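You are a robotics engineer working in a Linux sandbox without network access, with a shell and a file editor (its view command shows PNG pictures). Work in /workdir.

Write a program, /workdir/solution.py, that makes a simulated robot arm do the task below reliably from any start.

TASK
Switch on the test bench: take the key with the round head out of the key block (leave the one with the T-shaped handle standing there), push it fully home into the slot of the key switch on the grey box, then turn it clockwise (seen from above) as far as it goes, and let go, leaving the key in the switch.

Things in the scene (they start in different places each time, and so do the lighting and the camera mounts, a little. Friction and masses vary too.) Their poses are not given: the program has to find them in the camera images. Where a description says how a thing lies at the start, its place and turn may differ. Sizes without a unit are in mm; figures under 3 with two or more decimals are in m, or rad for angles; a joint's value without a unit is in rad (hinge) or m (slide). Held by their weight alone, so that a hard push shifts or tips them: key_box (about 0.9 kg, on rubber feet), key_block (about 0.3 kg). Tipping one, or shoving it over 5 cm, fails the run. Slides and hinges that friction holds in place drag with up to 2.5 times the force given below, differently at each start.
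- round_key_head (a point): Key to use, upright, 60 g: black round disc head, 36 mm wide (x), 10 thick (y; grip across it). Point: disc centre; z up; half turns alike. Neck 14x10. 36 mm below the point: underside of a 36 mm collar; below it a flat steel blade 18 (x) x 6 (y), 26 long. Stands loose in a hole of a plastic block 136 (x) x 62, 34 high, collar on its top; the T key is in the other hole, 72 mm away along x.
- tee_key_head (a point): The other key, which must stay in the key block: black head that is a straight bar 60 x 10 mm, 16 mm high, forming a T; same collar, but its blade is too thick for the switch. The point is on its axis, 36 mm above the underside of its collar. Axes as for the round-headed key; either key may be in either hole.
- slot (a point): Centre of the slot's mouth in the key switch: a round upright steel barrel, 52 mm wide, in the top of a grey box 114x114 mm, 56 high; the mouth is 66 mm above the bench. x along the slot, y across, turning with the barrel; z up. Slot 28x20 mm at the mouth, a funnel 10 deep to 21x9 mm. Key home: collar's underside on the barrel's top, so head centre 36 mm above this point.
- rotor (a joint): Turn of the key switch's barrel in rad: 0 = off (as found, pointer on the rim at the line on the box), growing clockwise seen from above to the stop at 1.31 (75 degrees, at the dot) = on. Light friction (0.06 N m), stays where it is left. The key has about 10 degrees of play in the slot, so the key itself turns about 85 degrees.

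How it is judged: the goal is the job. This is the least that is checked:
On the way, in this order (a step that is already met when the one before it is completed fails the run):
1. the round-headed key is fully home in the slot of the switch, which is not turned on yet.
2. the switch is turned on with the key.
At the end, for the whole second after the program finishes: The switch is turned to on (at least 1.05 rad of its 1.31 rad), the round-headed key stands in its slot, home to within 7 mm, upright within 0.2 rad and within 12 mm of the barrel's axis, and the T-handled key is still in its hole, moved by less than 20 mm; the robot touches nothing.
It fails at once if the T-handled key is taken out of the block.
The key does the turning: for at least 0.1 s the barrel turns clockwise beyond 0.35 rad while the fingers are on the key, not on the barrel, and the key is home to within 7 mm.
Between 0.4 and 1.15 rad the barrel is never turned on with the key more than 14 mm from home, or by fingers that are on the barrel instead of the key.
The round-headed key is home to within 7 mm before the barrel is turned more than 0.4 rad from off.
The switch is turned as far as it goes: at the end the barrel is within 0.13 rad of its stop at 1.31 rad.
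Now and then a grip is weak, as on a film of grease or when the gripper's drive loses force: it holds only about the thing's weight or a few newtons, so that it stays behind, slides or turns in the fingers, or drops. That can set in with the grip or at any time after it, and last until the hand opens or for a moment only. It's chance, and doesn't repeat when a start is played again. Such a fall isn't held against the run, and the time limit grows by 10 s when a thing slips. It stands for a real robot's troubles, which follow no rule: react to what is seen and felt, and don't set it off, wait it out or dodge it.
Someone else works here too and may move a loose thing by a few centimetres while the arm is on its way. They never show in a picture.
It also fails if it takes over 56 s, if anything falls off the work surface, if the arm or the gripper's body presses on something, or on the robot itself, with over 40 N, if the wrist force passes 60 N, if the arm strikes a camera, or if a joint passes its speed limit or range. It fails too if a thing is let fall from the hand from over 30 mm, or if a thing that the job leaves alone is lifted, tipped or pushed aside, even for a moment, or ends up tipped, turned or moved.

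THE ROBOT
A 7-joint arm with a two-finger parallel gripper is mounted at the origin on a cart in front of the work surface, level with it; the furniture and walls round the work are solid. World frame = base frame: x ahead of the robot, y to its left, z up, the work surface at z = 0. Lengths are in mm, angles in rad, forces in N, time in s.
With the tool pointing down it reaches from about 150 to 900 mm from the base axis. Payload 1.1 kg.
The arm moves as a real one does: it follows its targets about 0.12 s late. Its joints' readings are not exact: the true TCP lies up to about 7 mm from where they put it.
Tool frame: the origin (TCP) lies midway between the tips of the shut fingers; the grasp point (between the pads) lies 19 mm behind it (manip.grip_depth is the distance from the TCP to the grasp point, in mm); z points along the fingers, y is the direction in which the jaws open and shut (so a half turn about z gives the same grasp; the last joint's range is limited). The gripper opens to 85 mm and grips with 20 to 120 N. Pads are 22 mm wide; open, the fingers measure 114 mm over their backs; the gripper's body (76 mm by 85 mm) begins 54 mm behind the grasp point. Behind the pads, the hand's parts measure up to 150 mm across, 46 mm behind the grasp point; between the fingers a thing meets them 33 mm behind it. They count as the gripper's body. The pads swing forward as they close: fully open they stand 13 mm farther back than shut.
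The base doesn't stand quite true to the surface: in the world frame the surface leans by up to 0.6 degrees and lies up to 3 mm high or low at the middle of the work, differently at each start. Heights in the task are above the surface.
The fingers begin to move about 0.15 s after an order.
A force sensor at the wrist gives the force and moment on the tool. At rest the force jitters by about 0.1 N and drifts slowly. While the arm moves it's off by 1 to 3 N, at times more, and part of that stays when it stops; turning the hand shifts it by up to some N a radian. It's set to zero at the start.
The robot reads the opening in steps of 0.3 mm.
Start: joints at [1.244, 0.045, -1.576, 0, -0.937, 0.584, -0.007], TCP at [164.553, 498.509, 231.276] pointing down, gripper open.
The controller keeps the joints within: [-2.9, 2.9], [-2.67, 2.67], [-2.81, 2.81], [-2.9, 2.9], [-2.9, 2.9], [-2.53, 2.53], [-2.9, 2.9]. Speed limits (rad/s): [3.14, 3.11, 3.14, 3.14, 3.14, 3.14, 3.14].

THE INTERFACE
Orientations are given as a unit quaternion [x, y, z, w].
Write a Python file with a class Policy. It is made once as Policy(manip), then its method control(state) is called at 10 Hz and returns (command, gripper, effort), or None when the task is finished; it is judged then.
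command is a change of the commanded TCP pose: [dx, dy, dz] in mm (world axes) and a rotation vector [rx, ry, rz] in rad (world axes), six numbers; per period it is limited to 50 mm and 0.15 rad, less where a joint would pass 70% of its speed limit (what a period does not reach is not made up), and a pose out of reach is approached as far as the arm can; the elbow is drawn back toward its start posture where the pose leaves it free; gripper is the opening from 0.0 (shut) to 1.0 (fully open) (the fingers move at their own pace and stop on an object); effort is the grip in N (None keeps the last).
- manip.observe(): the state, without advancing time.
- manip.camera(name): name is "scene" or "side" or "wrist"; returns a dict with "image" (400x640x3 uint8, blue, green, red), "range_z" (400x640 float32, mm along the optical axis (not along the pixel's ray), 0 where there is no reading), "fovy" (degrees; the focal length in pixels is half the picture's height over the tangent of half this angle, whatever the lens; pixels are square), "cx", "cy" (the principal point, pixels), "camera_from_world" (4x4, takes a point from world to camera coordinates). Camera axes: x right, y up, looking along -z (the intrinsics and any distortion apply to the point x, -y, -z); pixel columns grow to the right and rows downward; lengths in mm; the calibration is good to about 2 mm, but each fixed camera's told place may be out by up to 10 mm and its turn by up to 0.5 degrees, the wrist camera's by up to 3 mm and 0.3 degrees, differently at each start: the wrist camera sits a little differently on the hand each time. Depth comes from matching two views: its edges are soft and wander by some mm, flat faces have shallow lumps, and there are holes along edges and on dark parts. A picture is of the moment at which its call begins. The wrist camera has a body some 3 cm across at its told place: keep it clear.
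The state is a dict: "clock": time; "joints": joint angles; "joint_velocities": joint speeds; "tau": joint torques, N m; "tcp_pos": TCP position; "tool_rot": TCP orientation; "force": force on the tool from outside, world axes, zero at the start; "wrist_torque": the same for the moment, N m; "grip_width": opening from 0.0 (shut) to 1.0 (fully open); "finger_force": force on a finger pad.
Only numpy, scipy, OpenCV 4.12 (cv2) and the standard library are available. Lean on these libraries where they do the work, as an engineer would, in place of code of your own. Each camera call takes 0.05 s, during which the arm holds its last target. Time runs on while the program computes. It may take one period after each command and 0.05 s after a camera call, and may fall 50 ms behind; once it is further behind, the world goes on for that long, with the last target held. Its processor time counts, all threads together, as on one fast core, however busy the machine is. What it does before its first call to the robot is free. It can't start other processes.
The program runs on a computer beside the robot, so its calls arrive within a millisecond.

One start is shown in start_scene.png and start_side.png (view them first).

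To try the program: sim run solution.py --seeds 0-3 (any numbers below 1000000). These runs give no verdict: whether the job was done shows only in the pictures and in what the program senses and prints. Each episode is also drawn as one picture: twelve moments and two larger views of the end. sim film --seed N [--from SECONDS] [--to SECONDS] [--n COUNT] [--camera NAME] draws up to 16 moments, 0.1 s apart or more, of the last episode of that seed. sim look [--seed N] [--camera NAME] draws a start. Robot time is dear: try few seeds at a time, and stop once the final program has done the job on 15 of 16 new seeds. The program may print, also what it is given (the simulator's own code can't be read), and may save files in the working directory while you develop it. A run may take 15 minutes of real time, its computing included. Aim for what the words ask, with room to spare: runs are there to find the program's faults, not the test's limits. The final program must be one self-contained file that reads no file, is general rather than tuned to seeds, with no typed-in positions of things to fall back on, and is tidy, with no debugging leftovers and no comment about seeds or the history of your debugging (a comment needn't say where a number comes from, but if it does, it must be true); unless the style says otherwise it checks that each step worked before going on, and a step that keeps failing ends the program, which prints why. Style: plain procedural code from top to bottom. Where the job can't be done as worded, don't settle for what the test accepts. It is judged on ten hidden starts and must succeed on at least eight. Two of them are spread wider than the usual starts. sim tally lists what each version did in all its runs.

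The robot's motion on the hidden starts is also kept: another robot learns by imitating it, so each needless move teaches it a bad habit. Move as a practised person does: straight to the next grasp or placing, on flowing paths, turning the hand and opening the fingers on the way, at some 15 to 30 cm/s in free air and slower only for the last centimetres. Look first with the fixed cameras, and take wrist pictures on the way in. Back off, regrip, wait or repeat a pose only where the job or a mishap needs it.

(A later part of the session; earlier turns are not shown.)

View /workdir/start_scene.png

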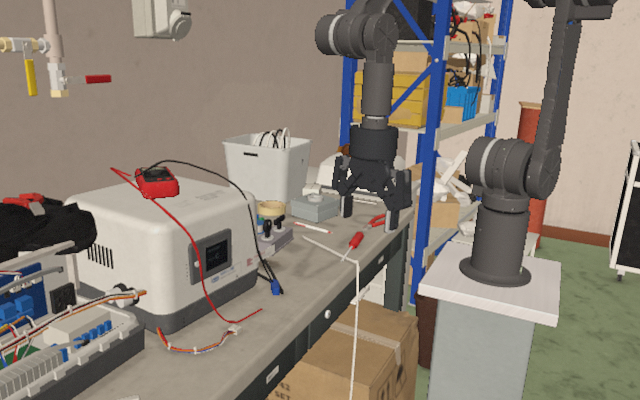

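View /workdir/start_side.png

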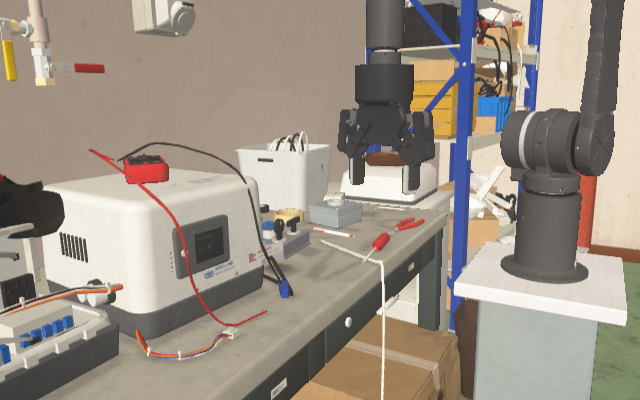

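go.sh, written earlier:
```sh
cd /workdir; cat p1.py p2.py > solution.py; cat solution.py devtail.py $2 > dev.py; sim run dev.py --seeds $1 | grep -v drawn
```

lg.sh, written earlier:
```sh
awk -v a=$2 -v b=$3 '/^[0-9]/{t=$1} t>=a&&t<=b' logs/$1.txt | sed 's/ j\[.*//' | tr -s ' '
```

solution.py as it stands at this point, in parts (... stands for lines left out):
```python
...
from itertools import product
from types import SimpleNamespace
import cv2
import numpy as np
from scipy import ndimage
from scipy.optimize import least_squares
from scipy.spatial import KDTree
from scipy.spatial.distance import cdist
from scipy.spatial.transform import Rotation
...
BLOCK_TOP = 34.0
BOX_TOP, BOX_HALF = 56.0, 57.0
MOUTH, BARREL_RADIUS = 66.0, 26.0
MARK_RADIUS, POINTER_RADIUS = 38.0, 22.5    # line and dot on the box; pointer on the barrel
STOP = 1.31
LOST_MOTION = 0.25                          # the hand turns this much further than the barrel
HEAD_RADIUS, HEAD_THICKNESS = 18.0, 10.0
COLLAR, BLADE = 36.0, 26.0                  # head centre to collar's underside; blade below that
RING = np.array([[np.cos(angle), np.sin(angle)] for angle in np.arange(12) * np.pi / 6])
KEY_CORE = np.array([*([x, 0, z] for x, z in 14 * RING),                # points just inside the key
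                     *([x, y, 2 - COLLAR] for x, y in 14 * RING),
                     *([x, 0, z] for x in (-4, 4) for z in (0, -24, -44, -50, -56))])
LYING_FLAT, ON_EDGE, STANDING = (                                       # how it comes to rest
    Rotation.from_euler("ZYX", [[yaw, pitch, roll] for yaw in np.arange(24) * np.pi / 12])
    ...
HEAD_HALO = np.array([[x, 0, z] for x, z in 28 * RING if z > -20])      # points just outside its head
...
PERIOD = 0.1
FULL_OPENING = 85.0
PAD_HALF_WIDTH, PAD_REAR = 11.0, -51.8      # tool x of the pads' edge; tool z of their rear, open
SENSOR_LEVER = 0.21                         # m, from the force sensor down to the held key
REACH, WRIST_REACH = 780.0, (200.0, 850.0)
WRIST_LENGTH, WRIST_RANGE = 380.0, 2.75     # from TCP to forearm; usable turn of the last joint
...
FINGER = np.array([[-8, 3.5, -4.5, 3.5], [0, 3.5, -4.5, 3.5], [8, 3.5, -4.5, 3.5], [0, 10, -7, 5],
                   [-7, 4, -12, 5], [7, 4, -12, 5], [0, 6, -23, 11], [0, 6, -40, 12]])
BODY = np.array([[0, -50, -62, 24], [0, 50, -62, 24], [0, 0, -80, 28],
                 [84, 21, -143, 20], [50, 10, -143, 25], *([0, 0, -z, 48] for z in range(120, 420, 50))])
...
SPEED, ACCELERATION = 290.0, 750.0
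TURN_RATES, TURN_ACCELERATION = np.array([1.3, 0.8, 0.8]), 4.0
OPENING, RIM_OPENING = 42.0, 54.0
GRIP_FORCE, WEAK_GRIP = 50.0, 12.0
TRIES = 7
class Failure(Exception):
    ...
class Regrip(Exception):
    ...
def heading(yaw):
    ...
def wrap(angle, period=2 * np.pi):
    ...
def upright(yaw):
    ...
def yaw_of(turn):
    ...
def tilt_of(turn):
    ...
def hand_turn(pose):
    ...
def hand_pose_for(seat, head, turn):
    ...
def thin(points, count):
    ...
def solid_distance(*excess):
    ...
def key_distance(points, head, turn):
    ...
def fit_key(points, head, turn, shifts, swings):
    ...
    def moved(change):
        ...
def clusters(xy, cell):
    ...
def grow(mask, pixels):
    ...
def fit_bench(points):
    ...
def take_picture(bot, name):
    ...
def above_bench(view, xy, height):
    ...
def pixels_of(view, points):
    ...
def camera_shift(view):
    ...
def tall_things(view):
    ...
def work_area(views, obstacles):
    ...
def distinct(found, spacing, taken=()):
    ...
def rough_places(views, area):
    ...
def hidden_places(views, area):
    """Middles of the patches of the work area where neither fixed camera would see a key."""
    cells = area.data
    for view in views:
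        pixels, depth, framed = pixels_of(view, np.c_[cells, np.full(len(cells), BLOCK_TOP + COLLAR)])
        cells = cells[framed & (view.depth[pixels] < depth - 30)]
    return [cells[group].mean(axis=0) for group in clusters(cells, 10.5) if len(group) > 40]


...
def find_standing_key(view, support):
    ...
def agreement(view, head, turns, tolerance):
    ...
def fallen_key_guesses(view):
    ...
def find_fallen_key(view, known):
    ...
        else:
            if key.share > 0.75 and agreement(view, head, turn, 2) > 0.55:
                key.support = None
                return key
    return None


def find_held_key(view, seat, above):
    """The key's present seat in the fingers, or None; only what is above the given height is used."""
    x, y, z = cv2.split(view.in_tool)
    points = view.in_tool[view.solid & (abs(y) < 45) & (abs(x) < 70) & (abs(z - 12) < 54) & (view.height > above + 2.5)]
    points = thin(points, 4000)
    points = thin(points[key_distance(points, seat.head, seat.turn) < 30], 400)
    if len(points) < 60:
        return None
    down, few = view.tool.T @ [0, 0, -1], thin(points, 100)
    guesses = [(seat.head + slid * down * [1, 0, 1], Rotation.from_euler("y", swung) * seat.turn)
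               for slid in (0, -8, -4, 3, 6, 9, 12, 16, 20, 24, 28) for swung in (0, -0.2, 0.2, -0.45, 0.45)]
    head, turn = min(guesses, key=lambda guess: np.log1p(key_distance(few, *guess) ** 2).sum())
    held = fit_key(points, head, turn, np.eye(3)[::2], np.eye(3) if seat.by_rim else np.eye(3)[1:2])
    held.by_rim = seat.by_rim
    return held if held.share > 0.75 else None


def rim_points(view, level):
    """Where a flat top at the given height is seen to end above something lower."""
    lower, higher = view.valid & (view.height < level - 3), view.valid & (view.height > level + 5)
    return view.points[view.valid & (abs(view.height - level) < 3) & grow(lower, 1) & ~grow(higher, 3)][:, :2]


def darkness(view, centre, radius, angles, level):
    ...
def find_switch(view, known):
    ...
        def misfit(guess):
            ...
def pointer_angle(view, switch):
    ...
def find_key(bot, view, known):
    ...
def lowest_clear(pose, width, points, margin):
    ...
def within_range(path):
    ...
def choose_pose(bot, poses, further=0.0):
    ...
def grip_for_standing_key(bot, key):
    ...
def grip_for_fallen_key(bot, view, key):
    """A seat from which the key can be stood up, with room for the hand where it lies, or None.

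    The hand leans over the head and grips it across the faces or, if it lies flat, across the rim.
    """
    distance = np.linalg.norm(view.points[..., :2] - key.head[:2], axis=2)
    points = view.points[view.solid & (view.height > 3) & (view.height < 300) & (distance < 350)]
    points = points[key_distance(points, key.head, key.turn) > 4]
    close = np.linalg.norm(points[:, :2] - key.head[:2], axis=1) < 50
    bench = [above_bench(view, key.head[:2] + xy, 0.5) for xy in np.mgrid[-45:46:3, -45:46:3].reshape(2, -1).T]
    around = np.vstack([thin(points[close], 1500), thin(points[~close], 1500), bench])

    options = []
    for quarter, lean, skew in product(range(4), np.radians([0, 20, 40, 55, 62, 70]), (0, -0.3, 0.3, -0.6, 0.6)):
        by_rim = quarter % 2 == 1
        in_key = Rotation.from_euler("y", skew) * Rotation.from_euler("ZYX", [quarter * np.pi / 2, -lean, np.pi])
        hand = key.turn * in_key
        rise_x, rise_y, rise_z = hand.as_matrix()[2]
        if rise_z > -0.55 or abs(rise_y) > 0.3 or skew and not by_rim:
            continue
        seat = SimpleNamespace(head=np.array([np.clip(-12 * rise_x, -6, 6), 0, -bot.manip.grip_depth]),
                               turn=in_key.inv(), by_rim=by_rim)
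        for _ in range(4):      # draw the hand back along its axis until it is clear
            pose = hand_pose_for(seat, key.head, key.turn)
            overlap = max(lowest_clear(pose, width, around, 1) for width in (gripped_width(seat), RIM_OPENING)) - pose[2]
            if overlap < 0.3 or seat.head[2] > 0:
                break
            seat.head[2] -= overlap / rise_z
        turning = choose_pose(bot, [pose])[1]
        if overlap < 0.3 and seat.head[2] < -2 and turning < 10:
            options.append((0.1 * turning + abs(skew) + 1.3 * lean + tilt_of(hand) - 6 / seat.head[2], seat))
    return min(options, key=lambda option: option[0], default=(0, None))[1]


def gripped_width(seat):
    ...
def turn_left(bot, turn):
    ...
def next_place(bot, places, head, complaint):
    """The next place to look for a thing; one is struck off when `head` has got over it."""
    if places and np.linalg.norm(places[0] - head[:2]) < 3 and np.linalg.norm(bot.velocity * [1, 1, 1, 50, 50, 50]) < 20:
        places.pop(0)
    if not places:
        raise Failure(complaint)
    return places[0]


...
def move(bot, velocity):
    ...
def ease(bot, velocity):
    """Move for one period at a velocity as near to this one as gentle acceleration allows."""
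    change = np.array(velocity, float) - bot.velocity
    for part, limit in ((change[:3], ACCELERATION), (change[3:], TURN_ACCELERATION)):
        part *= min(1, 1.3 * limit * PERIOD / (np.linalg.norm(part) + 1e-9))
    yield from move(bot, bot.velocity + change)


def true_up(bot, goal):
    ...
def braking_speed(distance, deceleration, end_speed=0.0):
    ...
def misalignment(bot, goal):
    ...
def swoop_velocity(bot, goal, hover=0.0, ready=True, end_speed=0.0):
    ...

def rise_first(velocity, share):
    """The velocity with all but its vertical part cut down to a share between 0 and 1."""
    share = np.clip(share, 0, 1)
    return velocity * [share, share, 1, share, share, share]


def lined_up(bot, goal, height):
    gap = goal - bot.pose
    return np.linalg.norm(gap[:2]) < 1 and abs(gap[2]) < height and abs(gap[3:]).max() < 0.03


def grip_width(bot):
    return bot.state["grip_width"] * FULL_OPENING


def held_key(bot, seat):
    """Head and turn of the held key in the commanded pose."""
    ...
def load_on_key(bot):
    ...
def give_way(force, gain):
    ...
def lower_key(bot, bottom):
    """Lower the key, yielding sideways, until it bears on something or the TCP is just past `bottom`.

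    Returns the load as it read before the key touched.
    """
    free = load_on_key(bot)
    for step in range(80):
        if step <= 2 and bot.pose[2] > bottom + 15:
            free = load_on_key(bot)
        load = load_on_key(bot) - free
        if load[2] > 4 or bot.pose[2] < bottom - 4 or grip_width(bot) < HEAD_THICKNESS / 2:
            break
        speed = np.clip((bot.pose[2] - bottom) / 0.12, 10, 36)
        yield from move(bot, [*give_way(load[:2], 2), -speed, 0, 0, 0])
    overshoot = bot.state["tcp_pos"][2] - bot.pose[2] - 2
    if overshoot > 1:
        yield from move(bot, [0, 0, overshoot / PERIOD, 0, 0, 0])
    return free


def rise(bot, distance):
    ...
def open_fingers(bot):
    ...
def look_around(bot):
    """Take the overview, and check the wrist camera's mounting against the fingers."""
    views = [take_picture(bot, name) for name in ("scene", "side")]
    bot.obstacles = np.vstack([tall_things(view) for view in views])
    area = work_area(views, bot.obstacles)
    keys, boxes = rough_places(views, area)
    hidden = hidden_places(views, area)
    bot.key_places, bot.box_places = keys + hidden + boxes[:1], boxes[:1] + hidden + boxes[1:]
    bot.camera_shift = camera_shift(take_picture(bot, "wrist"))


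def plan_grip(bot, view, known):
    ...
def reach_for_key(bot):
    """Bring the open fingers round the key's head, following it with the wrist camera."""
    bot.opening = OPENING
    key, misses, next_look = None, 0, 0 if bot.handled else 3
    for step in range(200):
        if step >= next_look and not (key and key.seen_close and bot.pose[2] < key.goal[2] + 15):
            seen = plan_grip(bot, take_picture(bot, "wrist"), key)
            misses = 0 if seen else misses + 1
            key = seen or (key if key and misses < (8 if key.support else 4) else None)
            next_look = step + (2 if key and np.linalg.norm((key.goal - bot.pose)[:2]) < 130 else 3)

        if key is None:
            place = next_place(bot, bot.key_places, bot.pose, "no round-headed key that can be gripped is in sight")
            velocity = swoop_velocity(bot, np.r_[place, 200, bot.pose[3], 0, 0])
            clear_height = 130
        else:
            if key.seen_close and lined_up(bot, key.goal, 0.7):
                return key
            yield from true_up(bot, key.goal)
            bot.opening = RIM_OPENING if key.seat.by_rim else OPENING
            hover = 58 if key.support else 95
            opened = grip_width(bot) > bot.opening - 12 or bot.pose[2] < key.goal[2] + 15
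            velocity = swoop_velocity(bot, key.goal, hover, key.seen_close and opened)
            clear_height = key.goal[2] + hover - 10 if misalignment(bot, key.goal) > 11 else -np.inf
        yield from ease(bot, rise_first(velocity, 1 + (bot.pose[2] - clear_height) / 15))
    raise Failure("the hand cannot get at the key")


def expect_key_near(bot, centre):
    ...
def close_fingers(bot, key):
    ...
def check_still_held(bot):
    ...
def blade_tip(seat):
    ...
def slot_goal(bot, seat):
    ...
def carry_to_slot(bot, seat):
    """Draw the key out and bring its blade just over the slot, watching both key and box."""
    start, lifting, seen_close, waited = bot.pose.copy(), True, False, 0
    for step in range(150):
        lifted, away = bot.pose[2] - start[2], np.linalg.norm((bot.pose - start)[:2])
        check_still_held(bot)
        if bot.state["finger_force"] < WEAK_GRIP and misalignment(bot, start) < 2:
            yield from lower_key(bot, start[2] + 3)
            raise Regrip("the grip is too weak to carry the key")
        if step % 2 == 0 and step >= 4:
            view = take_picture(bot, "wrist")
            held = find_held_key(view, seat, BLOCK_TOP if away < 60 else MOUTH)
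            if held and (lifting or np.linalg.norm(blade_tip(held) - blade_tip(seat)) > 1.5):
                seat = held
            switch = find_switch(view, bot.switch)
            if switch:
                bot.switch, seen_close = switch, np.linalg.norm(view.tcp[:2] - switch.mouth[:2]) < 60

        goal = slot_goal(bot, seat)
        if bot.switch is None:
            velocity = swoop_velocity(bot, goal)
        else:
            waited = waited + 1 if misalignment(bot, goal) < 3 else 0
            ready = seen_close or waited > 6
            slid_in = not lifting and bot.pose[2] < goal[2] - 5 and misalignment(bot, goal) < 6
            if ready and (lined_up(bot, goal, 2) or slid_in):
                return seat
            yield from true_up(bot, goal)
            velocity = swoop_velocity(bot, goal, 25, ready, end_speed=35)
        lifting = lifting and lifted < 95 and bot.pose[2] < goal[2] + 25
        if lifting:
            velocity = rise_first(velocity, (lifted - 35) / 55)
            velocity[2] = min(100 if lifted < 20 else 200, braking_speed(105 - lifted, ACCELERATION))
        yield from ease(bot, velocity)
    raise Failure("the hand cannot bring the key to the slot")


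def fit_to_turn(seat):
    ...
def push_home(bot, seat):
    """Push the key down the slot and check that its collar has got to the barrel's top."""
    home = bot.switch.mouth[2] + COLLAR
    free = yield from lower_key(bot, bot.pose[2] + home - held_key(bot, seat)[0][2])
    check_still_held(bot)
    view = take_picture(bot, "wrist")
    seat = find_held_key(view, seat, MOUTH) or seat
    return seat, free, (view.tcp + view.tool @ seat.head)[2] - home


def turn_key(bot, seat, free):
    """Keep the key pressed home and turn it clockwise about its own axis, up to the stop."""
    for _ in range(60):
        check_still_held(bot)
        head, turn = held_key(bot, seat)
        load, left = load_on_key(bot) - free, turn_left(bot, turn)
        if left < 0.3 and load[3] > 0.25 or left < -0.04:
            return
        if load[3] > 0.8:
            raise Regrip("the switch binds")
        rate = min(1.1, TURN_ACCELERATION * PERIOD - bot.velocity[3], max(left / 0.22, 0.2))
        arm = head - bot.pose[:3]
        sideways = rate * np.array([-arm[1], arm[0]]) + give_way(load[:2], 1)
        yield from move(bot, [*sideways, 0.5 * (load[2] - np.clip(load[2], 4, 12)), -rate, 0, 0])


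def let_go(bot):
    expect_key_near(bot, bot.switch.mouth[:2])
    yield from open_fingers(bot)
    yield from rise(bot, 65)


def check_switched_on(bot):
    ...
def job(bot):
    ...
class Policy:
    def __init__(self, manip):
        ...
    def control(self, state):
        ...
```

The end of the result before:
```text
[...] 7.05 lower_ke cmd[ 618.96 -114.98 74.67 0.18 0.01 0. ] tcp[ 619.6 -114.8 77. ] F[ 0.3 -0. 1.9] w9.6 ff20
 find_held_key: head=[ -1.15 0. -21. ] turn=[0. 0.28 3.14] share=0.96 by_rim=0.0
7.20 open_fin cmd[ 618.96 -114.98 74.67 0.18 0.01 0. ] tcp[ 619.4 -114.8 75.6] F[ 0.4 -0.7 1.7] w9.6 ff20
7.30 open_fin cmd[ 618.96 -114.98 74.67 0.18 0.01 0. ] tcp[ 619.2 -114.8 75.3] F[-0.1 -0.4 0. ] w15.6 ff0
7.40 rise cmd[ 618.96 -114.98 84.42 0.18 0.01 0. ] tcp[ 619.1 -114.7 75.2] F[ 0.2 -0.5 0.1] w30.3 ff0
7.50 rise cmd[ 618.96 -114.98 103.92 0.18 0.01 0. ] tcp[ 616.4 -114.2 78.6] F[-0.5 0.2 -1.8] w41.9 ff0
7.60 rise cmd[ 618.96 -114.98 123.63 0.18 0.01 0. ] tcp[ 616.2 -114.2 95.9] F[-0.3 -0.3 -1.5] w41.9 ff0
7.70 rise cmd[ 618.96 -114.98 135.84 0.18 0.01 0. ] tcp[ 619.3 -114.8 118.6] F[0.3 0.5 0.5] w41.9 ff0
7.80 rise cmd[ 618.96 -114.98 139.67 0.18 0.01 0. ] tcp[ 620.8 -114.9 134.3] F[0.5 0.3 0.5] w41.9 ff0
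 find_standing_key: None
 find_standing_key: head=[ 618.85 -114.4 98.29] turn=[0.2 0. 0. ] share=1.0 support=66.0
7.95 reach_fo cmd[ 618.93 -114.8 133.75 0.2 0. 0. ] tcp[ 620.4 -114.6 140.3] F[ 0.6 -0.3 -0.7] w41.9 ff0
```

```bash
cd /workdir; c(){ bash lg.sh $1 $2 $3 | sed 's/ T\[.*\] w/ w/;s/ j\[.*//'; }; c 07678972 0 3.6; python3 - <<'E'
s=open('solution.py').read()
def rep(a,b):
    global s
    assert s.count(a)==1,a
    s=s.replace(a,b)
def between(a,b,new):
    global s
    i=s.index(a);j=s.index(b,i);s=s[:i]+new+s[j:]
rep('''            slid_in = not lifting and bot.pose[2] < goal[2] - 5 and misalignment(bot, goal) < 6
            if ready and (lined_up(bot, goal, 2) or slid_in):
''','''            if ready and not lifting and bot.pose[2] < goal[2] + 3 and misalignment(bot, goal) < 4:
''')
between("def lined_up(","def grip_width","")
rep("if key.seen_close and lined_up(bot, key.goal, 0.7):","if key.seen_close and misalignment(bot, key.goal) < 1.5 and abs(bot.pose[2] - key.goal[2]) < 0.7:")
rep("((change[:3], ACCELERATION), (change[3:], TURN_ACCELERATION))","((change[:2], ACCELERATION), (change[2:3], ACCELERATION), (change[3:], TURN_ACCELERATION))")
between("def find_held_key(","def rim_points",'''def find_held_key(view, seat, above, hanging):
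    """The key's present seat in the fingers, or None; only what is above the given height is used.

    The key may have slid and, if it is `hanging` free of the slot, swung.
    """
    x, y, z = cv2.split(view.in_tool)
    near_tips = (abs(x) < 70) & (abs(y) < 45) & (abs(z - 12) < 54)
    points = thin(view.in_tool[view.solid & near_tips & (view.height > above + 2.5)], 4000)
    points = thin(points[key_distance(points, seat.head, seat.turn) < 30], 400)
    if len(points) < 60:
        return None
    down, few = view.tool.T @ [0, 0, -1] * [1, 0, 1], thin(points, 100)
    slides, swings = (0, -12, -8, -4, 3, 6, 9, 12, 16, 20, 24, 28), (0, -0.2, 0.2, -0.45, 0.45) if hanging else (0,)
    guesses = [(seat.head + slide * down, Rotation.from_euler("y", swing) * seat.turn)
               for slide, swing in product(slides, swings)]
    head, turn = min(guesses, key=lambda guess: np.log1p(key_distance(few, *guess) ** 2).sum())
    axes = [] if not hanging else [0, 1, 2] if seat.by_rim else [1]
    held = fit_key(points, head, turn, np.eye(3)[::2], np.eye(3)[axes])
    held.by_rim = seat.by_rim
    return held if held.share > 0.75 else None


''')
rep("BLOCK_TOP if away < 60 else MOUTH)","BLOCK_TOP if away < 60 else MOUTH, hanging=True)")
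rep("find_held_key(view, seat, MOUTH)","find_held_key(view, seat, MOUTH, hanging=False)")
rep('''        if load[3] > 0.8:
''','''        if bot.state["finger_force"] < WEAK_GRIP:
            raise Regrip("the grip is too weak to turn the key")
        if load[3] > 0.8:
''')
rep('''    home = bot.switch.mouth[2] + COLLAR
''','''    home = bot.switch.mouth[2] + COLLAR
    expect_key_near(bot, bot.switch.mouth[:2])
''')
rep('''def let_go(bot):
    expect_key_near(bot, bot.switch.mouth[:2])
''','''def let_go(bot):
''')
rep('''"""Push the key down the slot and check that its collar has got to the barrel's top."""''','''"""Push the key down the slot. Returns its seat, the load reading at no load, and how far it is from home."""''')
rep('''            overlap = max(lowest_clear(pose, width, around, 1) for width in (gripped_width(seat), RIM_OPENING)) - pose[2]
''','''            overlap = max(lowest_clear(pose, gripped_width(seat), around, 1),
                          lowest_clear(pose, RIM_OPENING, around, 1)) - pose[2]
''')
rep('''    if places and np.linalg.norm(places[0] - head[:2]) < 3 and np.linalg.norm(bot.velocity * [1, 1, 1, 50, 50, 50]) < 20:
''','''    at_rest = np.linalg.norm(bot.velocity[:3]) < 20 and np.linalg.norm(bot.velocity[3:]) < 0.4
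    if places and at_rest and np.linalg.norm(places[0] - head[:2]) < 3:
''')
open('solution.py','w').write(s)
E
awk 'length>120{print FILENAME": "FNR}' solution.py
```

```text
0.00 - cmd[164.39 498.13 230.59 1.25 0. 0. ] tcp[164.4 498.1 230.6] F[0. 0. 0.] w85.1 ff0
 rough_places: ([array([545.21, 91.58], dtype=float32)], [array([ 614.76, -100.33])])
 hidden_places: [array([658.06, 191.57]), array([ 505.73, -489.9 ]), array([ 368.39, -463.39])]
 camera_shift: [1.84 0.17 0.57]
0.25 reach_fo cmd[171.06 491.02 230.43 1.25 0. 0. ] tcp[165. 497.9 230.9] F[-1. 0.7 -0.6] w85.1 ff0
0.35 reach_fo cmd[184.39 476.79 230.1 1.25 0. 0. ] tcp[170.9 492.8 231.6] F[-1.5 1.1 -0. ] w79.5 ff0
0.45 reach_fo cmd[204.21 455.63 229.61 1.25 0. 0. ] tcp[183.5 479.2 231.2] F[-0.7 1.5 0.1] w65.8 ff0
 find_standing_key: None
0.60 reach_fo cmd[224.03 434.47 229.09 1.25 0. 0. ] tcp[205.4 455.6 231.1] F[-1.1 0.2 -0.5] w43.9 ff0
0.70 reach_fo cmd[243.85 413.3 228.55 1.25 0. 0. ] tcp[222. 438.4 230.6] F[-0. 0.2 -0.1] w41.9 ff0
0.80 reach_fo cmd[263.67 392.14 227.99 1.25 0. 0. ] tcp[241.4 417.6 230.1] F[ 0.5 -0. 0.1] w41.9 ff0
 find_standing_key: None
0.95 reach_fo cmd[283.49 370.98 227.4 1.25 0. 0. ] tcp[265.1 392.1 229.6] F[-0. 1. -0.4] w41.9 ff0
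1.05 reach_fo cmd[303.32 349.82 226.78 1.25 0. 0. ] tcp[281.6 374.7 229. ] F[ 0. 0.7 -1.1] w41.9 ff0
1.15 reach_fo cmd[323.14 328.66 226.12 1.25 0. 0. ] tcp[300.9 354.1 228.4] F[-0.2 0.8 -0.1] w41.9 ff0
 find_standing_key: head=[532.72 83.61 64. ] turn=[1.15 0. 0. ] share=0.99 support=34.0
1.30 reach_fo cmd[341.72 306.93 221.27 1.24 0. 0. ] tcp[324.5 328.5 227.1] F[-1.2 0.6 -0.2] w41.9 ff0
1.40 reach_fo cmd[360.27 285.25 216.1 1.22 0. 0. ] tcp[339.6 310.3 223.5] F[-0.9 1.4 0.7] w41.9 ff0
1.50 reach_fo cmd[378.77 263.62 210.55 1.21 0. 0. ] tcp[356.7 288.5 219.4] F[-0.3 0.1 -0.6] w41.9 ff0
 find_standing_key: head=[533.05 83.65 64.71] turn=[1.11 0. 0. ] share=0.99 support=34.0
1.65 reach_fo cmd[397.24 242.07 204.59 1.19 0. 0. ] tcp[378.8 262.5 214.4] F[-0.2 0.7 0.3] w41.9 ff0
1.75 reach_fo cmd[415.63 220.61 198.08 1.18 0. 0. ] tcp[394.4 245.1 209.8] F[-0.1 0.6 0.8] w41.9 ff0
1.85 reach_fo cmd[433.92 199.28 190.91 1.16 0. 0. ] tcp[411.9 224.1 203. ] F[0.2 0.4 0. ] w41.9 ff0
 find_standing_key: head=[533.39 83.97 64.8 ] turn=[1.13 0. 0. ] share=0.99 support=34.0
2.00 reach_fo cmd[452.12 178.18 182.88 1.15 0. 0. ] tcp[431.5 197.3 192. ] F[-0.1 1.5 0. ] w41.9 ff0
2.10 reach_fo cmd[470.09 157.35 173.7 1.14 0. 0. ] tcp[446.3 180.2 185.1] F[-1.1 0.5 1.1] w41.9 ff0
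2.20 reach_fo cmd[487.68 136.96 162.94 1.13 0. 0. ] tcp[463.9 160.2 176.5] F[0. 0.7 0.1] w41.9 ff0
 find_standing_key: head=[533.24 83.49 65.46] turn=[1.15 0. 0. ] share=0.99 support=34.0
2.35 reach_fo cmd[504.49 117.24 149.92 1.14 0. 0. ] tcp[484.3 135.5 163.2] F[-0.7 0.4 -0.4] w41.9 ff0
2.45 reach_fo cmd[518.96 100.25 133.16 1.14 0. 0. ] tcp[498.8 120. 153.1] F[ 1.1 0.3 -0.2] w41.9 ff0
 find_standing_key: head=[533.87 83.15 65.5 ] turn=[1.22 0. 0. ] share=0.99 support=34.0
2.60 reach_fo cmd[528.87 88.89 115.42 1.18 0. 0. ] tcp[515.3 99.9 133.6] F[ 0.1 -0.1 0.3] w41.9 ff0
2.70 reach_fo cmd[533.85 83.18 95.44 1.18 0. 0. ] tcp[524.9 91.1 119.7] F[1.1 0.2 1.1] w41.9 ff0
 find_standing_key: head=[534.63 82.56 65.74] turn=[1.11 0. 0. ] share=1.0 support=34.0
2.85 reach_fo cmd[534.63 82.56 71.62 1.14 0. 0. ] tcp[534.4 84. 97.8] F[ 0.4 -0.2 0. ] w41.9 ff0
2.95 reach_fo cmd[534.63 82.56 55.24 1.14 0. 0. ] tcp[536. 83.5 78.8] F[0.3 0.2 0. ] w41.9 ff0
3.05 reach_fo cmd[534.63 82.56 46.36 1.14 0. 0. ] tcp[534. 83.2 59.9] F[-0.7 -0. -0.8] w41.9 ff0
3.15 reach_fo cmd[534.63 82.56 45.54 1.14 0. 0. ] tcp[533.2 83.1 49. ] F[-0.6 0.4 -1.1] w41.9 ff0
3.25 close_fi cmd[534.63 82.56 45.54 1.14 0. 0. ] tcp[533.9 83.2 46.4] F[-0.2 0.5 -0.2] w41.9 ff0
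3.35 close_fi cmd[534.63 82.56 45.54 1.14 0. 0. ] tcp[534.7 83.3 46.4] F[-0.1 0.3 0.1] w36.2 ff0
3.45 close_fi cmd[534.63 82.56 45.54 1.14 0. 0. ] tcp[534.8 83.2 46.4] F[0.1 0.1 0. ] w21.3 ff0
3.55 close_fi cmd[534.63 82.56 45.54 1.14 0. 0. ] tcp[535. 83.1 46.5] F[-0.2 0.4 3.2] w9.3 ff50
```

```bash
cd /workdir; python3 - <<'E'
s=open('solution.py').read()
def rep(a,b):
    global s
    assert s.count(a)==1,a
    s=s.replace(a,b)
rep('''misalignment(bot, goal) < 4:
                return seat''','''misalignment(bot, goal) < 4:
                yield from move(bot, (np.r_[goal[:2], bot.pose[2] - 3, goal[3:]] - bot.pose) / PERIOD)
                return seat''')
rep('''    hidden = hidden_places(views, area)
    bot.key_places, bot.box_places = keys + hidden + boxes[:1], boxes[:1] + hidden + boxes[1:]
''','''    strips = [strip.mean(axis=0) for strip in np.array_split(area.data[np.argsort(area.data[:, 1])], 4)]
    strips.sort(key=lambda place: np.linalg.norm(place - area.data.mean(axis=0)))
    hidden = hidden_places(views, area)[:1]
    bot.key_places, bot.box_places = keys + hidden + strips, boxes + strips
''')
rep('''"""Take the overview, and check the wrist camera's mounting against the fingers."""''','''"""List where to look for key and box, and check the wrist camera's mounting against the fingers.

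    What the fixed cameras do not show is looked for where they cannot see, then all over the bench.
    """''')
rep("where neither fixed camera would see a key","that tall things hide from both cameras, largest first")
open('solution.py','w').write(s)
E
cat > hk_flip.py <<'E'
_la=look_around
def look_around(bot):
    _la(bot); k=bot.key_places[0]
    bot.obstacles=np.vstack([bot.obstacles,[[k[0]+x,k[1]+y,225] for x in range(-60,200,10) for y in range(120,200,10)]])
E
cat > hk_jam.py <<'E'
_fs=find_switch; _J={}; _ph=push_home; _rp=rough_places
def rough_places(v,a): return [],[]
def find_switch(v,k):
    r=_fs(v,k)
    if r and 'done' not in _J: r.mouth=r.mouth+np.r_[heading(r.yaw+1.57)*_J.setdefault('o',15 if r.yaw>0 else 5),0]; _J['p']=1
    return r
def push_home(bot,seat):
    _J['done']=1; print('offset',_J.get('o'))
    return (yield from _ph(bot,seat))
E
rm -r logs/*; bash go.sh 28-29 hk_flip.py; bash go.sh 30-32 hk_jam.py
```

```text
seed 28: ran (11.7 s)
  peaks (forces smoothed over 0.04 s; joint_speed as a share of its limit): {'wrist_N': 23.51, 'joint_speed': 0.54}
  printed:
    The switch is on.
    log 09026628
seed 29: ran (11.4 s)
  peaks (forces smoothed over 0.04 s; joint_speed as a share of its limit): {'wrist_N': 23.56, 'joint_speed': 0.42}
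  printed:
    The switch is on.
    log 09152453
2 run
seed 30: ran (14.55 s)
  peaks (forces smoothed over 0.04 s; joint_speed as a share of its limit): {'wrist_N': 43.48, 'joint_speed': 0.41}
  printed:
    offset 15
    At 8.3 s the key sticks 25 mm short of home.
    offset 15
    The switch is on.
    log 10100094
seed 31: ran (14.25 s)
  peaks (forces smoothed over 0.04 s; joint_speed as a share of its limit): {'wrist_N': 20.82, 'joint_speed': 0.38}; upsets: ['key_box was moved 18 mm at 6.6 s']
  printed:
    offset 5
    At 8.1 s the key sticks 16 mm short of home.
    offset 5
    The switch is on.
    log 10042484
seed 32: ran (16.9 s)
  peaks (forces smoothed over 0.04 s; joint_speed as a share of its limit): {'wrist_N': 18.77, 'joint_speed': 0.37}
  printed:
    offset 5
    At 10.4 s the key sticks 12 mm short of home.
    offset 5
    The switch is on.
    log 10282727
3 run
```

```bash
cd /workdir; for t in 09026628 09152453; do grep -E '^[0-9]' logs/$t.txt | sed 's/ tcp.*//' | tr -s ' ' | awk 'NR%4==1 && NR<70'; echo; done; sed -i 's/0.12, 10, 36)/0.12, 10, 30)/; s/end_speed=35/end_speed=30/' solution.py; bash go.sh 100-107
```

```text
0.00 - cmd[164.4 498.14 230.58 1.25 0. 0. ]
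0.60 reach_fo cmd[214.52 426.73 228.56 1.25 0. 0. ]
1.05 reach_fo cmd[281.14 331.8 226.17 1.25 0. 0. ]
1.50 reach_fo cmd[347.08 238.33 251.79 0.97 0. 0. ]
2.00 reach_fo cmd[410.86 148.63 251.44 0.45 0. 0. ]
2.45 reach_fo cmd[464.4 73.08 210.73 -0.07 0. 0. ]
2.95 reach_fo cmd[481.1 48.11 129.53 -0.59 0. 0. ]
3.45 reach_fo cmd[479.67 47.55 108.94 -1.11 0. 0. ]
3.95 reach_fo cmd[479.17 47.48 55.22 -1.35 0. 0. ]
4.35 close_fi cmd[479.17 47.48 50.9 -1.35 0. 0. ]
4.75 carry_to cmd[479.17 47.48 80.65 -1.35 0. 0. ]
5.25 carry_to cmd[479.48 -4.62 152.16 -1.1 0. 0. ]
5.75 carry_to cmd[ 480.16 -120.6 171.3 -0.58 0.01 0. ]
6.25 carry_to cmd[ 493.17 -194.13 134.78 -0.37 0.02 0. ]
6.70 lower_ke cmd[ 492.83 -194.52 104.77 -0.36 0.02 0. ]
7.10 lower_ke cmd[ 492.83 -194.52 90.37 -0.36 0.02 0. ]
7.50 lower_ke cmd[ 492.83 -194.52 82.73 -0.36 0.02 0. ]
7.95 turn_key cmd[ 492.84 -194.5 81.73 -0.59 0.02 0. ]

0.00 - cmd[164.39 498.14 230.59 1.25 0. 0. ]
0.60 reach_fo cmd[229.44 440. 228.35 1.25 0. 0. ]
1.05 reach_fo cmd[315.91 362.73 225.66 1.25 0. 0. ]
1.50 reach_fo cmd[396.15 281.57 208.45 1.48 0. -0. ]
2.00 reach_fo cmd[471.86 200.99 185.78 1.7 0. -0. ]
2.50 reach_fo cmd[529.63 139.61 119.74 1.75 0. 0. ]
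3.00 reach_fo cmd[531.67 134.66 52.28 1.78 0. -0. ]
3.40 close_fi cmd[531.67 134.66 47.12 1.78 0. -0. ]
3.80 carry_to cmd[531.67 134.66 76.87 1.78 0. -0. ]
4.30 carry_to cmd[526.61 82.76 148.38 1.53 0. -0. ]
4.80 carry_to cmd[515.36 -32.69 170.56 1.01 0. -0. ]
5.30 carry_to cmd[ 504.1 -148.14 170.56 0.49 0. -0. ]
5.80 carry_to cmd[ 497.54 -250.15 147.45 -0.03 0. 0. ]
6.30 carry_to cmd[ 495.99 -264.47 110.74 -0.17 0. 0. ]
6.70 lower_ke cmd[ 495.99 -264.47 96.34 -0.17 0. 0. ]
7.10 lower_ke cmd[ 495.99 -264.47 84.38 -0.17 0. 0. ]
7.55 turn_key cmd[ 495.97 -264.56 82.38 -0.29 0. 0. ]
7.95 turn_key cmd[ 495.74 -264.98 82.38 -0.73 0. 0. ]

seed 100: ran (12.0 s)
  peaks (forces smoothed over 0.04 s; joint_speed as a share of its limit): {'wrist_N': 15.88, 'joint_speed': 0.62}
  printed:
    The switch is on.
    log 11209623
seed 101: ran (11.15 s)
  peaks (forces smoothed over 0.04 s; joint_speed as a share of its limit): {'wrist_N': 22.07, 'joint_speed': 0.47}
  printed:
    The switch is on.
    log 11091980
seed 102: ran (11.45 s)
  peaks (forces smoothed over 0.04 s; joint_speed as a share of its limit): {'wrist_N': 22.92, 'joint_speed': 0.37}; upsets: ['key_box was moved 26 mm at 2.8 s']
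  printed:
    The switch is on.
    log 11081558
seed 103: ran (11.1 s)
  peaks (forces smoothed over 0.04 s; joint_speed as a share of its limit): {'wrist_N': 15.76, 'joint_speed': 0.33}; upsets: ['key_box was moved 18 mm at 4.7 s']
  printed:
    The switch is on.
    log 11082274
seed 104: ran (10.95 s)
  peaks (forces smoothed over 0.04 s; joint_speed as a share of its limit): {'wrist_N': 22.69, 'joint_speed': 0.45}
  printed:
    The switch is on.
    log 11708933
seed 105: ran (13.6 s)
  peaks (forces smoothed over 0.04 s; joint_speed as a share of its limit): {'wrist_N': 23.15, 'joint_speed': 0.38}; upsets: ['key_box was moved 29 mm at 4.9 s']
  printed:
    At 9.2 s the switch is turned only 1.18 rad.
    The switch is on.
    log 11863477
seed 106: ran (11.25 s)
  peaks (forces smoothed over 0.04 s; joint_speed as a share of its limit): {'wrist_N': 18.85, 'joint_speed': 0.33}
  printed:
    The switch is on.
    log 11660071
seed 107: ran (11.5 s)
  peaks (forces smoothed over 0.04 s; joint_speed as a share of its limit): {'wrist_N': 15.36, 'joint_speed': 0.54}
  printed:
    The switch is on.
    log 11783575
8 run
```

```bash
cd /workdir; bash lg.sh 11863477 6.3 14 | sed 's/ j\[.*//' | grep -v standing; for t in logs/11*.txt; do echo $t $(grep pointer $t| cut -c22-26) $(grep -o 'yaw=[-0-9.]*' $t | tail -2); done; bash lg.sh 11209623 0 4 | grep -v '^ ' | sed 's/ tcp.* j/ j/'
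```

```text
6.30 lower_ke cmd[ 516.54 -242.19 99.45 0.02 0.01 0. ] tcp[ 516.8 -242.1 104. ] F[ 1.5 -1.5 -1. ] T[ 0.05 0.03 -0.05] w9.3 ff50
6.40 lower_ke cmd[ 516.54 -242.19 96.45 0.02 0.01 0. ] tcp[ 516.7 -241.9 100.8] F[ 1.7 -1.6 -0.7] T[ 0.07 0.04 -0.03] w9.3 ff50
6.50 lower_ke cmd[ 516.54 -242.19 93.45 0.02 0.01 0. ] tcp[ 516.7 -241.8 97.6] F[ 1.6 -2.2 -0.7] T[ 0.05 0.03 -0.04] w9.3 ff50
6.60 lower_ke cmd[ 516.54 -242.19 90.45 0.02 0.01 0. ] tcp[ 516.6 -241.3 94.7] F[1.4 0.4 2.9] T[ 0.48 0.05 -0.05] w9.3 ff50
6.70 lower_ke cmd[ 516.54 -242.18 87.45 0.02 0.01 0. ] tcp[ 516.7 -241.1 91.5] F[ 1.8 -0.2 -0.1] T[ 0.47 0.02 -0.06] w9.3 ff50
6.80 lower_ke cmd[ 516.54 -242.16 84.45 0.02 0.01 0. ] tcp[ 516.7 -241.1 88.4] F[2.1 0.6 0. ] T[ 0.49 0.04 -0.06] w9.3 ff50
6.90 lower_ke cmd[ 516.54 -242.14 83.45 0.02 0.01 0. ] tcp[ 516.6 -241. 85.6] F[ 1.8 0.3 -0.3] T[ 0.49 0.03 -0.06] w9.3 ff50
7.00 lower_ke cmd[ 516.54 -242.11 82.45 0.02 0.01 0. ] tcp[ 516.7 -241.1 84.1] F[ 1.7 0.4 -0.5] T[ 0.55 0.05 -0.06] w9.3 ff50
7.10 lower_ke cmd[ 516.53 -242.02 81.45 0.02 0.01 0. ] tcp[ 516.7 -241.1 83.9] F[-0.3 1.4 7. ] T[ 0.75 0.32 -0.06] w9.3 ff51
 find_held_key: head=[ -0.99 0. -19.34] turn=[0. 0.01 3.14] share=0.96 by_rim=0.0
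7.25 turn_key cmd[ 516.46 -241.89 81.45 -0.02 0.01 0. ] tcp[ 516.9 -241.1 83.9] F[-0.8 2.4 10.4] T[ 0.97 0.39 -0.03] w9.3 ff51
7.35 turn_key cmd[ 516.35 -241.69 81.45 -0.1 0.01 0. ] tcp[ 517. -241.1 83.9] F[ 0.8 3.8 10.7] T[ 1.41 0.15 -0.02] w9.3 ff51
7.45 turn_key cmd[ 516.3 -241.31 81.45 -0.21 0.01 0. ] tcp[ 517.2 -240.7 83.9] F[ 0.8 4.1 11.8] T[ 1.38 0.11 -0.01] w9.3 ff51
7.55 turn_key cmd[ 516.25 -240.95 81.46 -0.32 0.01 0. ] tcp[ 517.6 -240.1 83.9] F[ 0.9 4. 10.9] T[1.29 0.07 0.03] w9.3 ff51
7.65 turn_key cmd[ 516.2 -240.63 81.46 -0.43 0.01 0. ] tcp[ 517.6 -240.2 83.9] F[-0.4 0.8 10.6] T[0.59 0.36 0.12] w9.3 ff51
7.75 turn_key cmd[ 516.11 -240.6 81.46 -0.54 0.01 0. ] tcp[ 517.7 -240.3 83.9] F[-1.5 -2.4 10.2] T[0.03 0.63 0.1 ] w9.3 ff51
7.85 turn_key cmd[ 515.97 -240.67 81.46 -0.65 0.01 0. ] tcp[ 517.6 -240.5 83.9] F[-1.7 -3. 10.5] T[0.04 0.69 0.12] w9.3 ff51
7.95 turn_key cmd[ 515.81 -240.73 81.46 -0.76 0.01 0. ] tcp[ 517.5 -240.7 83.8] F[-2.5 -3.4 13.6] T[-0.04 0.78 0.11] w9.3 ff52
8.05 turn_key cmd[ 515.58 -240.81 81.55 -0.87 0.01 0. ] tcp[ 517.3 -241. 83.8] F[-2.8 -3.6 17. ] T[-0.05 0.9 0.14] w9.3 ff52
8.15 turn_key cmd[ 515.3 -240.88 81.82 -0.98 0.01 0. ] tcp[ 517.2 -241.2 83.8] F[-3.6 -4. 20.5] T[-0.03 1.06 0.15] w9.3 ff53
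8.25 turn_key cmd[ 514.93 -240.94 82.27 -1.09 0.01 0. ] tcp[ 517. -241.4 83.7] F[-5.2 -3.6 21.4] T[-0.01 1.16 0.18] w9.3 ff53
8.35 turn_key cmd[ 514.51 -240.99 82.75 -1.2 0.01 0. ] tcp[ 516.7 -241.6 83.8] F[-4.4 -4.3 19.5] T[-0.12 1.05 0.18] w9.3 ff53
8.45 turn_key cmd[ 514.14 -241.06 83.15 -1.31 0.01 0. ] tcp[ 516.4 -241.7 83.8] F[-3.7 -4.6 17.3] T[-0.24 0.89 0.18] w9.3 ff52
8.55 turn_key cmd[ 513.84 -241.15 83.43 -1.42 0.01 0. ] tcp[ 516.1 -241.8 83.8] F[-2.4 -5.2 15.2] T[-0.32 0.73 0.22] w9.3 ff52
8.65 open_fin cmd[ 513.84 -241.15 83.43 -1.42 0.01 0. ] tcp[ 515.9 -241.9 83.8] F[-2.7 -5.3 14. ] T[-0.35 0.65 0.18] w9.3 ff52
8.75 open_fin cmd[ 513.84 -241.15 83.43 -1.42 0.01 0. ] tcp[ 515.7 -241.4 83.2] F[ 0.3 -4.7 0.4] T[ 0.06 -0.02 0.05] w15.3 ff0
8.85 rise cmd[ 513.84 -241.15 93.18 -1.42 0.01 0. ] tcp[ 515.4 -240.3 82.7] F[ 0.5 -3.7 0.1] T[ 0.07 -0.03 0.06] w29.9 ff0
8.95 rise cmd[ 513.84 -241.15 112.68 -1.42 0.01 0. ] tcp[ 512.2 -239. 88.5] F[-0.1 -3.2 -1.6] T[0.09 0.03 0.04] w41.9 ff0
9.05 rise cmd[ 513.84 -241.15 132.39 -1.42 0.01 0. ] tcp[ 512. -239.3 106.5] F[ 0.4 -3.8 -0.7] T[0.08 0.01 0.04] w41.9 ff0
9.15 rise cmd[ 513.84 -241.15 144.6 -1.42 0.01 0. ] tcp[ 514.5 -240.8 128.4] F[-0. -4.3 -0. ] T[ 0.07 -0.01 0.05] w41.9 ff0
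9.25 rise cmd[ 513.84 -241.15 148.43 -1.42 0.01 0. ] tcp[ 515.5 -241.6 143.4] F[-0. -3.9 0.5] T[ 0.08 -0. 0.06] w41.9 ff0
 find_switch: mouth=[ 512.52 -240.32 67.2 ] yaw=0.02 lead=6.04
 pointer_angle: 1.1800000000000013
 find_switch: mouth=[ 512.51 -240.27 67.19] yaw=0.02 lead=7.17
9.45 reach_fo cmd[ 513.2 -241.05 142.51 -1.37 0. 0. ] tcp[ 514.6 -241.2 149.1] F[ 0.9 -3.2 -0. ] T[ 0.09 -0.01 0.06] w41.9 ff0
9.55 reach_fo cmd[ 513.2 -241.05 126.84 -1.32 0. 0. ] tcp[ 514.2 -240.8 145.7] F[ 0. -3.6 0.4] T[0.09 0.01 0.05] w41.9 ff0
 find_switch: mouth=[ 512.59 -240.4 67.21] yaw=0.02 lead=8.25
9.70 reach_fo cmd[ 513.29 -241.17 104.7 -1.32 0. 0. ] tcp[ 514.2 -241.3 131. ] F[ 0.8 -3.4 1.2] T[0.1 0.03 0.03] w41.9 ff0
9.80 reach_fo cmd[ 513.29 -241.17 90.06 -1.32 0. 0. ] tcp[ 514.6 -241.7 112.8] F[ 0.7 -3.5 0.8] T[ 0.08 -0.01 0.06] w41.9 ff0
9.90 reach_fo cmd[ 513.29 -241.17 83.09 -1.32 0. 0. ] tcp[ 512.6 -240.5 94.7] F[ 0.2 -4.1 -1. ] T[0.09 0.03 0.04] w41.9 ff0
10.00 close_fi cmd[ 513.29 -241.17 83.09 -1.32 0. 0. ] tcp[ 512. -240.1 85.2] F[ 0.3 -4. -0.6] T[0.08 0.01 0.05] w41.9 ff0
10.10 close_fi cmd[ 513.29 -241.17 83.09 -1.32 0. 0. ] tcp[ 512.8 -240.5 83.6] F[ 0.6 -3.7 -0.3] T[0.07 0.01 0.03] w36.2 ff0
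10.20 close_fi cmd[ 513.29 -241.17 83.09 -1.32 0. 0. ] tcp[ 513.3 -240.7 83.7] F[ 0.3 -3.9 0. ] T[ 0.09 -0. 0.05] w21.3 ff0
10.30 close_fi cmd[ 513.29 -241.17 83.09 -1.32 0. 0. ] tcp[ 514.4 -241. 83.7] F[ 2.1 -3.5 -0.4] T[ 0.21 -0.27 0.06] w9.3 ff51
10.40 lower_ke cmd[ 513.29 -241.17 82.09 -1.32 0. 0. ] tcp[ 514.4 -241. 83.7] F[ 0.7 -3.2 -0.6] T[ 0.18 -0.11 0.05] w9.3 ff51
10.50 lower_ke cmd[ 513.29 -241.17 81.09 -1.32 0. 0. ] tcp[ 514.3 -241. 83.6] F[ 1.4 -3.5 -0.2] T[ 0.18 -0.28 0.05] w9.3 ff51
10.60 lower_ke cmd[ 513.29 -241.17 80.09 -1.32 0. 0. ] tcp[ 514.3 -240.9 83.5] F[ 0.6 -2.6 6.7] T[ 0.28 -0.05 0.04] w9.3 ff52
10.70 lower_ke cmd[ 513.29 -241.17 81.49 -1.32 0. 0. ] tcp[ 514.4 -241. 83.4] F[-0.2 -1.9 11.1] T[0.34 0.11 0.04] w9.3 ff53
 find_held_key: head=[ 0.83 0. -19.87] turn=[0. 0. 3.14] share=0.97 by_rim=0.0
10.85 turn_key cmd[ 513.32 -241.16 81.49 -1.36 0. 0. ] tcp[ 514.4 -241. 83.4] F[ 1.2 -3.1 9.9] T[ 0.19 -0.13 0.06] w9.3 ff53
10.95 turn_key cmd[ 513.39 -241.15 81.49 -1.44 0. 0. ] tcp[ 514.6 -241. 83.4] F[ 1.8 -1.7 9.6] T[ 0.45 -0.32 0.11] w9.3 ff53
11.05 turn_key cmd[ 513.42 -241.14 81.49 -1.49 0. 0. ] tcp[ 514.6 -241. 83.4] F[ 0.7 -2.1 9.8] T[ 0.33 -0.04 0.19] w9.3 ff53
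11.15 turn_key cmd[ 513.45 -241.14 81.49 -1.51 0. 0. ] tcp[ 514.6 -241. 83.4] F[-0. -2.1 10.5] T[0.32 0.12 0.19] w9.3 ff53
11.25 turn_key cmd[ 513.46 -241.14 81.49 -1.53 0. 0. ] tcp[ 514.6 -241. 83.4] F[-0.9 -2. 10.7] T[0.33 0.23 0.16] w9.3 ff53
11.35 turn_key cmd[ 513.44 -241.13 81.49 -1.55 0. 0. ] tcp[ 514.6 -241. 83.4] F[-0.6 -2.2 10.9] T[0.36 0.26 0.22] w9.3 ff53
11.45 turn_key cmd[ 513.39 -241.11 81.49 -1.57 0. 0. ] tcp[ 514.6 -241. 83.4] F[-0.8 -2.2 11.3] T[0.4 0.23 0.29] w9.3 ff53
11.55 turn_key cmd[ 513.36 -241.09 81.49 -1.59 0. 0. ] tcp[ 514.6 -241. 83.4] F[-0.4 -1.9 11.1] T[0.4 0.19 0.38] w9.3 ff53
11.65 open_fin cmd[ 513.36 -241.09 81.49 -1.59 0. 0. ] tcp[ 514.6 -241. 83.4] F[-0.5 -1.7 11. ] T[0.48 0.19 0.44] w9.3 ff53
11.75 open_fin cmd[ 513.36 -241.09 81.49 -1.59 0. 0. ] tcp[ 514.4 -241. 83.1] F[ 0.6 -3.7 0.4] T[ 0.1 -0.06 0.07] w15.3 ff0
11.85 rise cmd[ 513.36 -241.09 91.24 -1.59 0. 0. ] tcp[ 514.1 -241. 82.9] F[ 0.2 -3.8 -0.3] T[ 0.08 -0.04 0.09] w29.9 ff0
11.95 rise cmd[ 513.36 -241.09 110.74 -1.59 0. 0. ] tcp[ 510.6 -239.3 86.2] F[-0.2 -3.8 -1.5] T[0.11 0.04 0.08] w41.9 ff0
12.05 rise cmd[ 513.36 -241.09 130.45 -1.59 0. 0. ] tcp[ 510.7 -239.3 103.4] F[ 0.3 -3.3 -1. ] T[ 0.1 -0.01 0.06] w41.9 ff0
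12.15 rise cmd[ 513.36 -241.09 142.66 -1.59 0. 0. ] tcp[ 513.6 -240.8 125.7] F[ 0.2 -3.5 -0.1] T[ 0.1 -0.03 0.08] w41.9 ff0
12.25 rise cmd[ 513.36 -241.09 146.49 -1.59 0. 0. ] tcp[ 515. -241.4 141.1] F[-0.6 -3.6 0.8] T[ 0.06 -0.01 0.1 ] w41.9 ff0
 find_switch: mouth=[ 512.1 -239.91 67.25] yaw=0.02 lead=9.33
 pointer_angle: 1.3300000000000014
logs/11081558.txt 1.320 yaw=-0.15 yaw=-0.15
logs/11082274.txt 1.325 yaw=0.3 yaw=0.29
logs/11091980.txt 1.340 yaw=0.09 yaw=0.08
logs/11209623.txt None yaw=-0.36 yaw=-0.37
logs/11660071.txt 1.320 yaw=-0.02 yaw=-0.02
logs/11708933.txt 1.320 yaw=-0.29 yaw=-0.29
logs/11783575.txt 1.325 yaw=0.2 yaw=0.2
logs/11863477.txt 1.180 1.330 yaw=0.02 yaw=0.02
0.00 - cmd[164.39 498.14 230.59 1.25 0. 0. ] j[ 1.24 0.05 -1.58 0. -0.94 0.58 -0.01]
0.25 reach_fo cmd[172.16 492.26 229.93 1.25 0. 0. ] j[ 1.24 0.05 -1.58 0. -0.94 0.58 -0.01]
0.35 reach_fo cmd[187.71 480.48 229.26 1.25 0. 0. ] j[ 1.23 0.04 -1.58 0. -0.94 0.58 -0.03]
0.45 reach_fo cmd[210.82 462.98 228.58 1.25 0. 0. ] j[ 1.19 0.03 -1.59 0. -0.94 0.58 -0.06]
0.60 reach_fo cmd[233.93 445.48 227.86 1.25 0. 0. ] j[ 1.13 0.01 -1.61 0. -0.95 0.57 -0.12]
0.70 reach_fo cmd[257.04 427.97 227.09 1.25 0. 0. ] j[ 1.09 -0. -1.62 0. -0.95 0.57 -0.17]
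0.80 reach_fo cmd[280.15 410.47 226.26 1.25 0. 0. ] j[ 1.03 -0.01 -1.63 0. -0.95 0.56 -0.22]
0.95 reach_fo cmd[302.54 393.13 220.04 1.2 0. 0. ] j[ 0.96 -0.02 -1.64 0. -0.95 0.56 -0.28]
1.05 reach_fo cmd[324.84 375.86 213.27 1.1 0. 0. ] j[ 0.91 -0.02 -1.65 0. -0.95 0.55 -0.28]
1.15 reach_fo cmd[347. 358.69 205.84 0.97 0. 0. ] j[ 0.86 -0.02 -1.66 0. -0.95 0.54 -0.24]
1.30 reach_fo cmd[368.97 341.66 197.57 0.84 0. 0. ] j[ 0.79 -0.01 -1.67 0. -0.94 0.53 -0.17]
1.40 reach_fo cmd[390.66 324.84 188.21 0.71 0. 0. ] j[ 0.75 0.01 -1.67 0. -0.93 0.53 -0.11]
1.50 reach_fo cmd[411.91 308.37 177.35 0.58 0. 0. ] j[ 0.7 0.02 -1.67 0. -0.92 0.52 -0.03]
1.65 reach_fo cmd[432.55 292.59 167.28 0.45 0. 0. ] j[ 0.63 0.05 -1.67 0. -0.91 0.51 0.06]
1.75 reach_fo cmd[451.57 278.06 150.91 0.32 0. 0. ] j[ 0.59 0.07 -1.67 0. -0.89 0.5 0.13]
1.90 reach_fo cmd[464.93 267.25 140.08 0.19 0. 0. ] j[ 0.54 0.11 -1.67 0. -0.88 0.49 0.23]
2.00 reach_fo cmd[472.46 261.15 138.99 0.06 0. 0. ] j[ 0.52 0.12 -1.67 0. -0.87 0.48 0.32]
2.15 reach_fo cmd[473.47 260.28 147.66 -0.07 0. 0. ] j[ 0.5 0.14 -1.67 0. -0.86 0.48 0.45]
2.25 reach_fo cmd[473.47 260.28 154.32 -0.2 0. 0. ] j[ 0.5 0.14 -1.66 0. -0.86 0.48 0.56]
2.40 reach_fo cmd[473.19 260.31 153.24 -0.33 0. 0. ] j[ 0.5 0.13 -1.65 0. -0.87 0.49 0.7 ]
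2.50 reach_fo cmd[473.17 260.31 149.97 -0.46 0. 0. ] j[ 0.5 0.13 -1.65 0. -0.87 0.49 0.81]
2.65 reach_fo cmd[473.09 260.77 141.76 -0.59 0. 0. ] j[ 0.5 0.13 -1.65 0. -0.87 0.49 0.96]
2.75 reach_fo cmd[473.09 260.8 123.8 -0.72 0. 0. ] j[ 0.5 0.14 -1.66 0. -0.86 0.48 1.08]
2.90 reach_fo cmd[473.13 260.59 110.66 -0.85 0. 0. ] j[ 0.5 0.15 -1.68 0. -0.85 0.46 1.22]
3.00 reach_fo cmd[473.13 260.59 105.72 -0.98 0. 0. ] j[ 0.5 0.16 -1.69 0. -0.84 0.45 1.34]
3.15 reach_fo cmd[472.78 260.38 105.78 -1.11 0. 0. ] j[ 0.5 0.17 -1.7 0. -0.83 0.44 1.48]
3.25 reach_fo cmd[472.78 260.38 105.78 -1.24 0. 0. ] j[ 0.5 0.17 -1.7 0. -0.83 0.44 1.6 ]
3.40 reach_fo cmd[471.8 260.26 96.03 -1.34 0. 0. ] j[ 0.5 0.17 -1.7 0. -0.83 0.44 1.74]
3.50 reach_fo cmd[471.8 260.26 76.53 -1.4 0. 0. ] j[ 0.5 0.18 -1.71 0. -0.82 0.43 1.82]
3.65 reach_fo cmd[473.07 260.42 59.36 -1.4 0. 0. ] j[ 0.5 0.2 -1.73 0. -0.8 0.4 1.88]
3.75 reach_fo cmd[473.07 260.42 49.43 -1.38 0. 0. ] j[ 0.5 0.22 -1.74 0. -0.79 0.39 1.89]
3.85 reach_fo cmd[473.07 260.42 47.81 -1.38 0. 0. ] j[ 0.5 0.24 -1.75 0. -0.78 0.38 1.88]
3.95 close_fi cmd[473.07 260.42 47.81 -1.38 0. 0. ] j[ 0.5 0.24 -1.75 0. -0.78 0.37 1.88]
```

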